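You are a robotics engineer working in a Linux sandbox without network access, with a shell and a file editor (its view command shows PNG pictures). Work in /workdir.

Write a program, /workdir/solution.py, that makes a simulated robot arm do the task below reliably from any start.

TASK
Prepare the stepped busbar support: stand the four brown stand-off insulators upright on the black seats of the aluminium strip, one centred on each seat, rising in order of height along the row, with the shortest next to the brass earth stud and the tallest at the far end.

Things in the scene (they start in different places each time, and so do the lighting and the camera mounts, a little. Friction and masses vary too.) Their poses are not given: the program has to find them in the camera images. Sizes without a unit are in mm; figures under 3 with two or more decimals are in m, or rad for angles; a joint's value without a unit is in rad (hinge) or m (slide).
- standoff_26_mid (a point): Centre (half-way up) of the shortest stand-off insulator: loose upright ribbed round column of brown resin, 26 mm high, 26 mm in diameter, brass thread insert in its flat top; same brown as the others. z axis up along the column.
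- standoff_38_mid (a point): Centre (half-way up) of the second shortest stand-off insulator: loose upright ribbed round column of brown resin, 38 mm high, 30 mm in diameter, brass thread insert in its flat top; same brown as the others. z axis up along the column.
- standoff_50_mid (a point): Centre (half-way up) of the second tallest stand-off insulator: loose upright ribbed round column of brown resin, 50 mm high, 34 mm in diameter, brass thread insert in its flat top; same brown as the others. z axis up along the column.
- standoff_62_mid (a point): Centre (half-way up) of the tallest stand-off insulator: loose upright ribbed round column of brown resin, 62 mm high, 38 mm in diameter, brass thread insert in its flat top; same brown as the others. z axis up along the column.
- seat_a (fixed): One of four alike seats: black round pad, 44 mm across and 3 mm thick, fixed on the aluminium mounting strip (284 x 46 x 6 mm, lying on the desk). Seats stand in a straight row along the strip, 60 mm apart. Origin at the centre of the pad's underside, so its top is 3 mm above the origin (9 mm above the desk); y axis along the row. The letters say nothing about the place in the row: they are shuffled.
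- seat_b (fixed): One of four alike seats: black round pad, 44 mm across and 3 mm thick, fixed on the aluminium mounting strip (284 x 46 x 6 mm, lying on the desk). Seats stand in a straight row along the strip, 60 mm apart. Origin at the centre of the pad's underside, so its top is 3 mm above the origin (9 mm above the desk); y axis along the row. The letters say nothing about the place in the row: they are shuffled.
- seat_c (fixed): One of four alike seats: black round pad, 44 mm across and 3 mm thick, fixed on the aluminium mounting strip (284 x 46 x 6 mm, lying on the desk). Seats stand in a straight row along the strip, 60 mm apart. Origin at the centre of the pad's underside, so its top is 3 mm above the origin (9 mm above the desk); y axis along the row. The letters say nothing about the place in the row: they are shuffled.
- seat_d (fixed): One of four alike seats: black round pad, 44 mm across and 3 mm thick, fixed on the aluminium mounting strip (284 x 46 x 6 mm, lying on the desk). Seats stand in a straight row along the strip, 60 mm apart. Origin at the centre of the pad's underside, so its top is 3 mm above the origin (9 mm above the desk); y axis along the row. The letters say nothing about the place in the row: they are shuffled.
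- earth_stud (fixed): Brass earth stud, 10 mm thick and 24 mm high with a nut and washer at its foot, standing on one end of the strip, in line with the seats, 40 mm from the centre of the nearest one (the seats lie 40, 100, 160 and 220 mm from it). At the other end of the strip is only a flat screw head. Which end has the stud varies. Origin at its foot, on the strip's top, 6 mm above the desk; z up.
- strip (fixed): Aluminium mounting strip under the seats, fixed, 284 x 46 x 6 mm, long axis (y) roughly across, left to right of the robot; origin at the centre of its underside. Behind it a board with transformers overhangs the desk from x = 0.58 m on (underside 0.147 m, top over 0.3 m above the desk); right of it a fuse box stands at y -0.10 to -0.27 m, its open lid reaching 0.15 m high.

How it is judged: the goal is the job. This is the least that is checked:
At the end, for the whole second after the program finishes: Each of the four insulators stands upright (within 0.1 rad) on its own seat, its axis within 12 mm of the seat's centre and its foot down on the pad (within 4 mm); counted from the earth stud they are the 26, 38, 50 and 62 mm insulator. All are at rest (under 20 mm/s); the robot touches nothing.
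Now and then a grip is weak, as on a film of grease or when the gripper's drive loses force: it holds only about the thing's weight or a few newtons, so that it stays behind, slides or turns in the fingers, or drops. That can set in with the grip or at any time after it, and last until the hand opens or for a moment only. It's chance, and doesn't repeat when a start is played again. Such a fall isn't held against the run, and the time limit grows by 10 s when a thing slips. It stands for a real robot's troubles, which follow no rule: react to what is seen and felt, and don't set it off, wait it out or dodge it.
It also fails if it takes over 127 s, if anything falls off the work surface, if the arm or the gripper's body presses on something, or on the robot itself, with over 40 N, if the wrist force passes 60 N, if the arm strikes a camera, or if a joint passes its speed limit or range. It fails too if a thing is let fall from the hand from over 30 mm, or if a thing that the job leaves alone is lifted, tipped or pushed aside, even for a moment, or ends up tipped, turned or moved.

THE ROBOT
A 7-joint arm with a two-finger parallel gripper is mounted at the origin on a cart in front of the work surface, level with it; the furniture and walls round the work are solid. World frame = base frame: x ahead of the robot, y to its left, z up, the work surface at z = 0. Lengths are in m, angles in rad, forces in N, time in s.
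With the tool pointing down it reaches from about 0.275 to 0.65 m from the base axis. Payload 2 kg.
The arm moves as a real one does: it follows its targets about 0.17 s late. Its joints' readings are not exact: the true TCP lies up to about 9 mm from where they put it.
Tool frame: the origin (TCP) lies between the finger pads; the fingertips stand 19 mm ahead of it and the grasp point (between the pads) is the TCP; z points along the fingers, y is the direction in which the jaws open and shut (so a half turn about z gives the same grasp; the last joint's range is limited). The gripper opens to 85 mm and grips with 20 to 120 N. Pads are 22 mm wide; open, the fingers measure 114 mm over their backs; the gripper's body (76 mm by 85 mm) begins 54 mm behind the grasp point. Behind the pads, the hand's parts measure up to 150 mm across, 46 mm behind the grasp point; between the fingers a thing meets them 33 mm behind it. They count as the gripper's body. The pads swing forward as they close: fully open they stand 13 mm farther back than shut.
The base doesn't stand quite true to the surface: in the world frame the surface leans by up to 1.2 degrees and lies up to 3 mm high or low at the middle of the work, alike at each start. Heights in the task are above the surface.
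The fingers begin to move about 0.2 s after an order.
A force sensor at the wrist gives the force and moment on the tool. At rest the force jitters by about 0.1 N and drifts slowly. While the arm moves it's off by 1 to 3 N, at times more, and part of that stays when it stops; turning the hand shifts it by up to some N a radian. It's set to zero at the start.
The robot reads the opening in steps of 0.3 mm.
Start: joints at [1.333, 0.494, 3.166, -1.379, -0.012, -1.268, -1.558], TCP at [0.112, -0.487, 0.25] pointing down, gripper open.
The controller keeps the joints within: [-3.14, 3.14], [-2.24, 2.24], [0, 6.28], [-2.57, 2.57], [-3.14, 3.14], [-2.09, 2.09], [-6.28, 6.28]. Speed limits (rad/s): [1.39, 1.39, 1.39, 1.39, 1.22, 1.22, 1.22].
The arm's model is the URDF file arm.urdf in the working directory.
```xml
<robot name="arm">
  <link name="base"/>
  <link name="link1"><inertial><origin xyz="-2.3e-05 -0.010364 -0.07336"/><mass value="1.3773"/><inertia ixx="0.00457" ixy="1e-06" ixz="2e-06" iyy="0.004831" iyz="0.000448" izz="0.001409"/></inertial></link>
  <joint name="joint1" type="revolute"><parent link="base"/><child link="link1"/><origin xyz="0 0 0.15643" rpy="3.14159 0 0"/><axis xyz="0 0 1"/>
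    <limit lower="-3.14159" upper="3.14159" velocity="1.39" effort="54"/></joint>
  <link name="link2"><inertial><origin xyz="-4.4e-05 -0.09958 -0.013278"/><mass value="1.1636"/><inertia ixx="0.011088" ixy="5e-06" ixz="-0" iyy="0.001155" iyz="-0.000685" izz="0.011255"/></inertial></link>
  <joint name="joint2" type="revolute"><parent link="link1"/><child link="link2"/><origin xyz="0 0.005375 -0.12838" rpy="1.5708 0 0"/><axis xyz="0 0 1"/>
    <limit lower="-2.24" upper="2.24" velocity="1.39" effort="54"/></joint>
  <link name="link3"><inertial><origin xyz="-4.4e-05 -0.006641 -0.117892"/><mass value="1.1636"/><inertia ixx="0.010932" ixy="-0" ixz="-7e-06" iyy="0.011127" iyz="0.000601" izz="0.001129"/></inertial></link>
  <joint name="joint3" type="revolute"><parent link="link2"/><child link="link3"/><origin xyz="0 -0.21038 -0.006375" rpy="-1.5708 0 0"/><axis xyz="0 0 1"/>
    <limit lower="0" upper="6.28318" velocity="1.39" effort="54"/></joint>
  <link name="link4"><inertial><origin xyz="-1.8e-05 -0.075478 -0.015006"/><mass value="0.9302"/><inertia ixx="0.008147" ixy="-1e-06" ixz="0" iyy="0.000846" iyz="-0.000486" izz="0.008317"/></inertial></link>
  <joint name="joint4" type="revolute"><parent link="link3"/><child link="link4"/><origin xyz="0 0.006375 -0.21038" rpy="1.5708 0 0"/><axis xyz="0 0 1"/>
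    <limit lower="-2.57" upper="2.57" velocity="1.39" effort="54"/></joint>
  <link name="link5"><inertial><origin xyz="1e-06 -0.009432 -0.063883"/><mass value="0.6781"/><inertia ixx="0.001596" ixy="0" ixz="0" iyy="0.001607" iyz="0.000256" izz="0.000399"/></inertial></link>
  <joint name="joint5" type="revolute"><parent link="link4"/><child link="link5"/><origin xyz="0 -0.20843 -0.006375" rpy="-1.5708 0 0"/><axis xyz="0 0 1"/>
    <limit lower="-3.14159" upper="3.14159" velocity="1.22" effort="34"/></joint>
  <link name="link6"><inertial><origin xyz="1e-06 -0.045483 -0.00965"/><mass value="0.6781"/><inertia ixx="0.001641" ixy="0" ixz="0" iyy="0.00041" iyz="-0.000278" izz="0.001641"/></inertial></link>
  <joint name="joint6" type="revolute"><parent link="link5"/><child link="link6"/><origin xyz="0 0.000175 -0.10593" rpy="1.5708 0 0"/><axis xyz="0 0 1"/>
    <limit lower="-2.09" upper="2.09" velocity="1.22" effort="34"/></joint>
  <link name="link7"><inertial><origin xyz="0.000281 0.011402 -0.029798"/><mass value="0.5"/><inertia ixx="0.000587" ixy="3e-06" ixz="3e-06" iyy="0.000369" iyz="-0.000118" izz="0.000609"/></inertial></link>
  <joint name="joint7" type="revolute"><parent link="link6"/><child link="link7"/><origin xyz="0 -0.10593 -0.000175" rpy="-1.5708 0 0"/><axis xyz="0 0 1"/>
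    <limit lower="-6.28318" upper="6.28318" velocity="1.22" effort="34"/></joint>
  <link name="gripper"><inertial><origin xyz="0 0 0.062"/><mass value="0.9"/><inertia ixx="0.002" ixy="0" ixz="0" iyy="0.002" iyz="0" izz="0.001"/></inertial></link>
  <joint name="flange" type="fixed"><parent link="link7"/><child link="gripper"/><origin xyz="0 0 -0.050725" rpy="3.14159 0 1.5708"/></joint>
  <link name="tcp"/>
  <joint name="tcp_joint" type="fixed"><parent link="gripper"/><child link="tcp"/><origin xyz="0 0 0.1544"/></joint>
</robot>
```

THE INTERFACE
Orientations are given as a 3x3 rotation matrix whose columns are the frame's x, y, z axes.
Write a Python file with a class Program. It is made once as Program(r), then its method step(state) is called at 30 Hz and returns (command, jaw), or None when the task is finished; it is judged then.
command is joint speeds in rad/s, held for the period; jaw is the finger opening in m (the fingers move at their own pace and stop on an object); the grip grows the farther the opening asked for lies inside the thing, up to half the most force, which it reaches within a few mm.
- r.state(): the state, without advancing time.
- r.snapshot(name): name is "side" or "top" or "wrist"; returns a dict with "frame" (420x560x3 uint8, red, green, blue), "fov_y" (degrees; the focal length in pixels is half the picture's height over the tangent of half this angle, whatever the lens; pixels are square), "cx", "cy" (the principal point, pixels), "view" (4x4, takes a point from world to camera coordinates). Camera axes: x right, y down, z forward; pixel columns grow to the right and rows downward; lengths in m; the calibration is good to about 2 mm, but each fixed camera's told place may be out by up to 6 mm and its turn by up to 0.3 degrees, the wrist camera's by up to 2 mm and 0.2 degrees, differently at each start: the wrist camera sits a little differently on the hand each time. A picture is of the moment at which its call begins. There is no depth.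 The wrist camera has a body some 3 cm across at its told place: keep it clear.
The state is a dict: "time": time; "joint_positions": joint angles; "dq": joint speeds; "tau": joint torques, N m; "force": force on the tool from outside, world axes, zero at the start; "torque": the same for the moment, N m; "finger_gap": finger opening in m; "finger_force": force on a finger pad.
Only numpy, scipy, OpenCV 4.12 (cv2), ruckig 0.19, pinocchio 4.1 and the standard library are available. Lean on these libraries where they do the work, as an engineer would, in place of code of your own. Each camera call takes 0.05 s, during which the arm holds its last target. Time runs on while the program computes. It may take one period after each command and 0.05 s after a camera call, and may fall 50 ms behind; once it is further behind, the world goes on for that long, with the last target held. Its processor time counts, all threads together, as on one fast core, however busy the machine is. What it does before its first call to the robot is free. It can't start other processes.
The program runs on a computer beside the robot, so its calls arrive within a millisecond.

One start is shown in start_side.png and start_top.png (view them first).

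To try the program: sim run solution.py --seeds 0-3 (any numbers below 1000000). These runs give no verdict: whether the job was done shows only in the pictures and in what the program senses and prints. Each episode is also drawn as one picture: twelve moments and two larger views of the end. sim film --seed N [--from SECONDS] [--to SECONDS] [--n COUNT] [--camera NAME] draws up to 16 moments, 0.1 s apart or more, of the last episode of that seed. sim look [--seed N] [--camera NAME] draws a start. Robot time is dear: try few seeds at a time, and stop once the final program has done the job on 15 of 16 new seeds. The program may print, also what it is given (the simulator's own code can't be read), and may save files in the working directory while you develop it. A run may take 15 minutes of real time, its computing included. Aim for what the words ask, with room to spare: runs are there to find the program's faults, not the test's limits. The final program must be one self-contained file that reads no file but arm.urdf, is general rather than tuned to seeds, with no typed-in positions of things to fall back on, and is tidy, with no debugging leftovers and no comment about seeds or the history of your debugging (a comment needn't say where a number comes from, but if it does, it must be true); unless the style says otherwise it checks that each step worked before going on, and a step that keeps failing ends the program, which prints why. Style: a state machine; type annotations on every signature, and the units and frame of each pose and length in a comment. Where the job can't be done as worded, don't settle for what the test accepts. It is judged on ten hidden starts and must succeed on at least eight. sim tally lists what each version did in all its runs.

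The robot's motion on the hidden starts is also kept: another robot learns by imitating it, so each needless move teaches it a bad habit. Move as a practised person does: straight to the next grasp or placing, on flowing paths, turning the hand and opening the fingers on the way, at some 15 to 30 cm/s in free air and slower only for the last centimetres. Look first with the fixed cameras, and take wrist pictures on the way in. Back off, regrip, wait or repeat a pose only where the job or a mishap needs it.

View /workdir/start_side.png

View /workdir/start_top.png

```bash
cd /workdir; ls -la; sim --help; sim run --help; sim look --help; sim film --help; nproc; python3 -V
```

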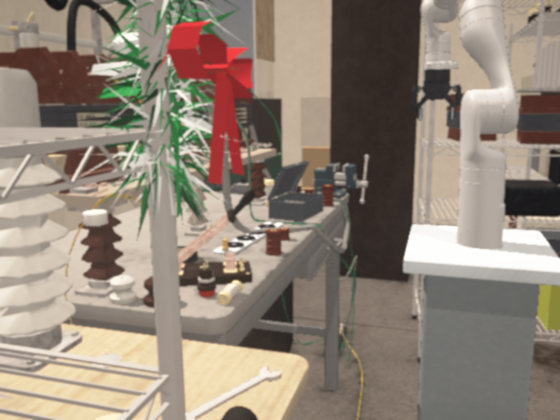

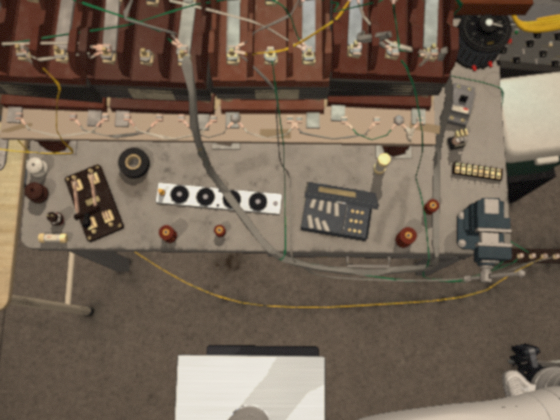

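```text
total 628
drwxr-xr-x  3 agent agent   4096 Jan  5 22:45 .
drwxr-xr-x 23 root  root    4096 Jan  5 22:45 ..
-rw-r--r--  1 agent agent   3555 Jan  1  1970 arm.urdf
drwxr-xr-x  2 agent agent   4096 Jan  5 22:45 pics
-rw-r--r--  1 agent agent 288568 Jan  1  1970 start_side.png
-rw-r--r--  1 agent agent 335241 Jan  1  1970 start_top.png
usage: sim [-h] {run,look,film,tally} ...

positional arguments:
  {run,look,film,tally}

options:
  -h, --help            show this help message and exit
usage: sim run [-h] [--seeds SEEDS] [--film] program

positional arguments:
  program

options:
  -h, --help     show this help message and exit
  --seeds SEEDS
  --film
usage: sim look [-h] [--seed SEED] [--camera CAMERA]

options:
  -h, --help       show this help message and exit
  --seed SEED
  --camera CAMERA
usage: sim film [-h] [--seed SEED] [--from START] [--to STOP] [--n N]
                [--camera CAMERA]

options:
  -h, --help       show this help message and exit
  --seed SEED
  --from START
  --to STOP
  --n N
  --camera CAMERA
4
Python 3.13.15
```

```bash
cd /workdir; for s in 1 2 3 4 5 6; do sim look --seed $s --camera top; done; sim look --seed 1 --camera wrist; sim look --seed 1; ls pics; sim tally
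```

```text
picture: /workdir/pics/look_1.png
picture: /workdir/pics/look_2.png
picture: /workdir/pics/look_3.png
picture: /workdir/pics/look_4.png
picture: /workdir/pics/look_5.png
picture: /workdir/pics/look_6.png
picture: /workdir/pics/look_7.png
picture: /workdir/pics/look_8.png
look_1.png
look_2.png
look_3.png
look_4.png
look_5.png
look_6.png
look_7.png
look_8.png
no runs yet
```

```bash
cd /workdir; python3 -c "
import cv2,numpy as np
I=[cv2.imread(f'pics/look_{i}.png') for i in range(1,9)]
print([i.shape for i in I])
cv2.imwrite('m.png',np.vstack([np.hstack(I[0:2]),np.hstack(I[2:4]),np.hstack(I[4:6])]))"
```

View /workdir/m.png

View /workdir/pics/look_7.png

View /workdir/pics/look_8.png

```text
[(420, 560, 3), (420, 560, 3), (420, 560, 3), (420, 560, 3), (420, 560, 3), (420, 560, 3), (420, 560, 3), (420, 560, 3)]
```

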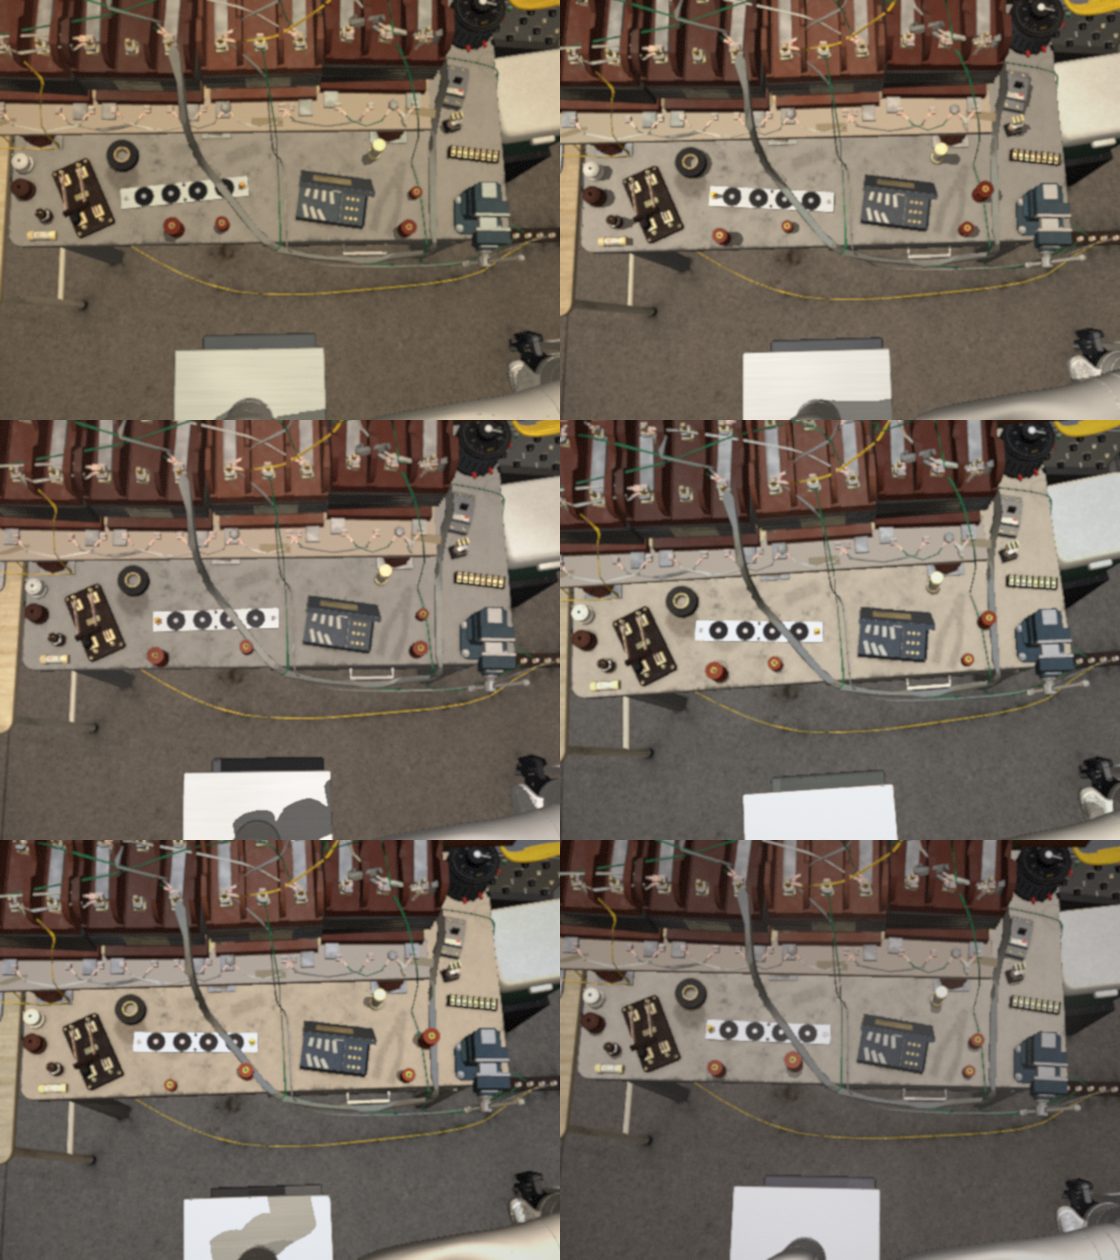

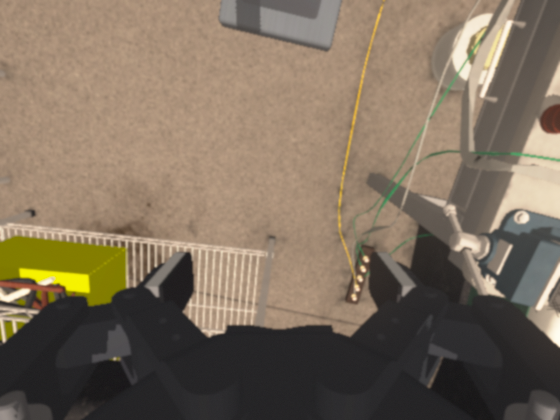

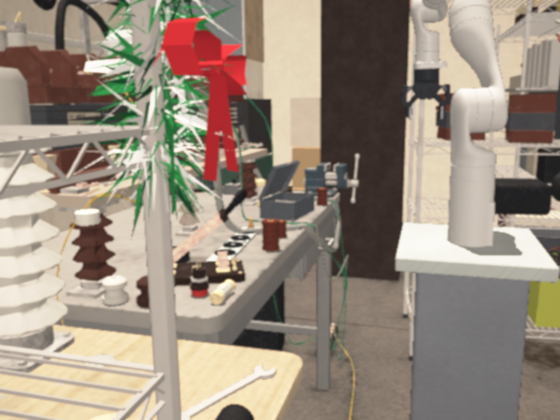

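```bash
cd /workdir; mkdir -p d; cat > probe0.py <<'E'
import pickle,time,numpy as np,os
class Program:
    def __init__(s,r):
        s.r=r
        d={n:r.snapshot(n) for n in('top','side','wrist')}
        d['state']=r.state()
        h=int(d['top']['frame'].astype(int).sum())
        pickle.dump(d,open(f'/workdir/d/start_{h}.pkl','wb'))
        print(h)
    def step(s,st): return None
E
sim run probe0.py --seeds 0-7; ls d
```

```text
seed 0: ran (1.45 s)
  peaks (forces smoothed over 0.04 s; joint_speed as a share of its limit): {'wrist_N': 0.02, 'joint_speed': 0.0}
  printed:
    76914015
seed 1: ran (1.45 s)
  peaks (forces smoothed over 0.04 s; joint_speed as a share of its limit): {'wrist_N': 0.02, 'joint_speed': 0.0}
  printed:
    72859275
seed 2: ran (1.45 s)
  peaks (forces smoothed over 0.04 s; joint_speed as a share of its limit): {'wrist_N': 0.02, 'joint_speed': 0.0}
  printed:
    77703777
seed 3: ran (1.45 s)
  peaks (forces smoothed over 0.04 s; joint_speed as a share of its limit): {'wrist_N': 0.02, 'joint_speed': 0.0}
  printed:
    75875080
seed 4: ran (1.45 s)
  peaks (forces smoothed over 0.04 s; joint_speed as a share of its limit): {'wrist_N': 0.02, 'joint_speed': 0.0}
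  printed:
    78925682
seed 5: ran (1.45 s)
  peaks (forces smoothed over 0.04 s; joint_speed as a share of its limit): {'wrist_N': 0.02, 'joint_speed': 0.0}
  printed:
    76678815
seed 6: ran (1.45 s)
  peaks (forces smoothed over 0.04 s; joint_speed as a share of its limit): {'wrist_N': 0.02, 'joint_speed': 0.0}
  printed:
    69802626
seed 7: ran (1.45 s)
  peaks (forces smoothed over 0.04 s; joint_speed as a share of its limit): {'wrist_N': 0.02, 'joint_speed': 0.0}
  printed:
    66557318
8 run
start_66557318.pkl
start_69802626.pkl
start_72859275.pkl
start_75875080.pkl
start_76678815.pkl
start_76914015.pkl
start_77703777.pkl
start_78925682.pkl
```

```bash
cd /workdir; i=0; for h in 76914015 72859275 77703777 75875080 78925682 76678815 69802626 66557318; do mv d/start_$h.pkl d/s$i.pkl; i=$((i+1)); done
cat > a.py <<'E'
import pickle,numpy as np,pinocchio as pin,cv2
np.set_printoptions(precision=4,suppress=True)
m=pin.buildModelFromUrdf('arm.urdf');D=m.createData();f=m.getFrameId('tcp')
out=[]
for i in range(8):
    d=pickle.load(open(f'd/s{i}.pkl','rb'))
    pin.framesForwardKinematics(m,D,np.array(d['state']['joint_positions']));T=D.oMf[f].homogeneous
    if i<2:
        print(d['state']);print(T)
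        for n in('top','side','wrist'):
            c=d[n];print(n,{k:v for k,v in c.items() if k not in('frame','view')});print(np.linalg.inv(c['view']))
        print(np.linalg.inv(T)@np.linalg.inv(d['wrist']['view']))
    c=d['top'];F=210/np.tan(np.radians(c['fov_y']/2));V=np.array(c['view'])
    X,Y=np.meshgrid(np.arange(.64,.32,-.001),np.arange(.4,-.6,-.001),indexing='ij')
    P=np.stack([X,Y,0*X+.009],-1)@V[:3,:3].T+V[:3,3]
    o=cv2.remap(c['frame'],(P[...,0]/P[...,2]*F+c['cx']).astype('f4'),(P[...,1]/P[...,2]*F+c['cy']).astype('f4'),cv2.INTER_CUBIC)
    for k in range(0,1000,100):o[:8,k]=255
    for k in range(40,320,100):o[k,:8]=255
    out.append(o[...,::-1])
cv2.imwrite('m.png',np.hstack([np.vstack(out[:4]),np.vstack(out[4:])]))
d=pickle.load(open(f'd/s0.pkl','rb'))
cv2.imwrite('m2.png',cv2.resize(d['side']['frame'][120:330,130:400,::-1],None,fx=4,fy=4,interpolation=cv2.INTER_CUBIC))
E
python3 a.py
```

View /workdir/m.png

View /workdir/m2.png

```text
{'time': 0.15, 'joint_positions': array([ 1.3327,  0.4945,  3.1659, -1.379 , -0.0121, -1.2683, -1.5581]), 'dq': array([-0.0017,  0.0005, -0.0007,  0.    , -0.0002, -0.0005, -0.0013]), 'tau': array([  0.2507, -17.977 ,   0.0718,   8.6349,   0.0603,   0.0785,
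         0.007 ]), 'force': array([-0.0122,  0.0872, -0.0737]), 'torque': array([ 0.0104,  0.0042, -0.0012]), 'finger_force': 0.0, 'finger_gap': 0.085466}
[[ 0.2239 -0.9746 -0.      0.1119]
 [-0.9746 -0.2239  0.0001 -0.4873]
 [-0.0001 -0.     -1.      0.2503]
 [ 0.      0.      0.      1.    ]]
top {'fov_y': 37.97541111153015, 'cx': 284.902122150434, 'cy': 212.21449968925177}
[[-0.0046 -0.9778  0.2097  0.189 ]
 [-0.9999  0.0077  0.0138 -0.0768]
 [-0.0151 -0.2096 -0.9777  1.3406]
 [ 0.      0.      0.      1.    ]]
side {'fov_y': 43.86565474498123, 'cx': 285.99988493317085, 'cy': 206.336980101197}
[[-0.9607 -0.0239  0.2767  0.0765]
 [-0.2762  0.1865 -0.9428  1.1742]
 [-0.029  -0.9822 -0.1858  0.301 ]
 [ 0.      0.      0.      1.    ]]
wrist {'fov_y': 67.47354427367688, 'cx': 283.7807629388352, 'cy': 210.2499297213582}
[[ 0.9744  0.2179  0.055   0.0976]
 [ 0.2248 -0.9452 -0.2369 -0.4235]
 [ 0.0004  0.2432 -0.97    0.3856]
 [ 0.      0.      0.      1.    ]]
[[-0.0009  0.97    0.2432 -0.0654]
 [-1.     -0.0008 -0.0006 -0.0003]
 [-0.0004 -0.2432  0.97   -0.1353]
 [ 0.      0.      0.      1.    ]]
{'time': 0.15, 'joint_positions': array([ 1.3327,  0.4945,  3.1659, -1.379 , -0.0121, -1.2683, -1.5581]), 'dq': array([ 0.0003, -0.0023, -0.0006,  0.0003,  0.0011,  0.0014,  0.0006]), 'tau': array([  0.2586, -17.9838,   0.0333,   8.6307,   0.0175,   0.1414,
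         0.0237]), 'force': array([ 0.0821, -0.0097, -0.0015]), 'torque': array([-0.0045, -0.0012, -0.0066]), 'finger_force': 0.0, 'finger_gap': 0.085466}
[[ 0.2239 -0.9746 -0.      0.1119]
 [-0.9746 -0.2239  0.0001 -0.4873]
 [-0.0001 -0.     -1.      0.2503]
 [ 0.      0.      0.      1.    ]]
top {'fov_y': 37.97541111153015, 'cx': 284.902122150434, 'cy': 212.21449968925177}
[[-0.019  -0.9824  0.1857  0.1888]
 [-0.9997  0.021   0.0091 -0.0875]
 [-0.0128 -0.1855 -0.9826  1.336 ]
 [ 0.      0.      0.      1.    ]]
side {'fov_y': 43.86565474498123, 'cx': 285.99988493317085, 'cy': 206.336980101197}
[[-0.9656 -0.033   0.2581  0.0939]
 [-0.2593  0.2068 -0.9434  1.1788]
 [-0.0223 -0.9778 -0.2082  0.3244]
 [ 0.      0.      0.      1.    ]]
wrist {'fov_y': 67.47354427367688, 'cx': 283.7807629388352, 'cy': 210.2499297213582}
[[ 0.9744  0.2179  0.055   0.0976]
 [ 0.2248 -0.9452 -0.2369 -0.4235]
 [ 0.0004  0.2432 -0.97    0.3856]
 [ 0.      0.      0.      1.    ]]
[[-0.0009  0.97    0.2432 -0.0654]
 [-1.     -0.0008 -0.0006 -0.0003]
 [-0.0004 -0.2432  0.97   -0.1353]
 [ 0.      0.      0.      1.    ]]
```

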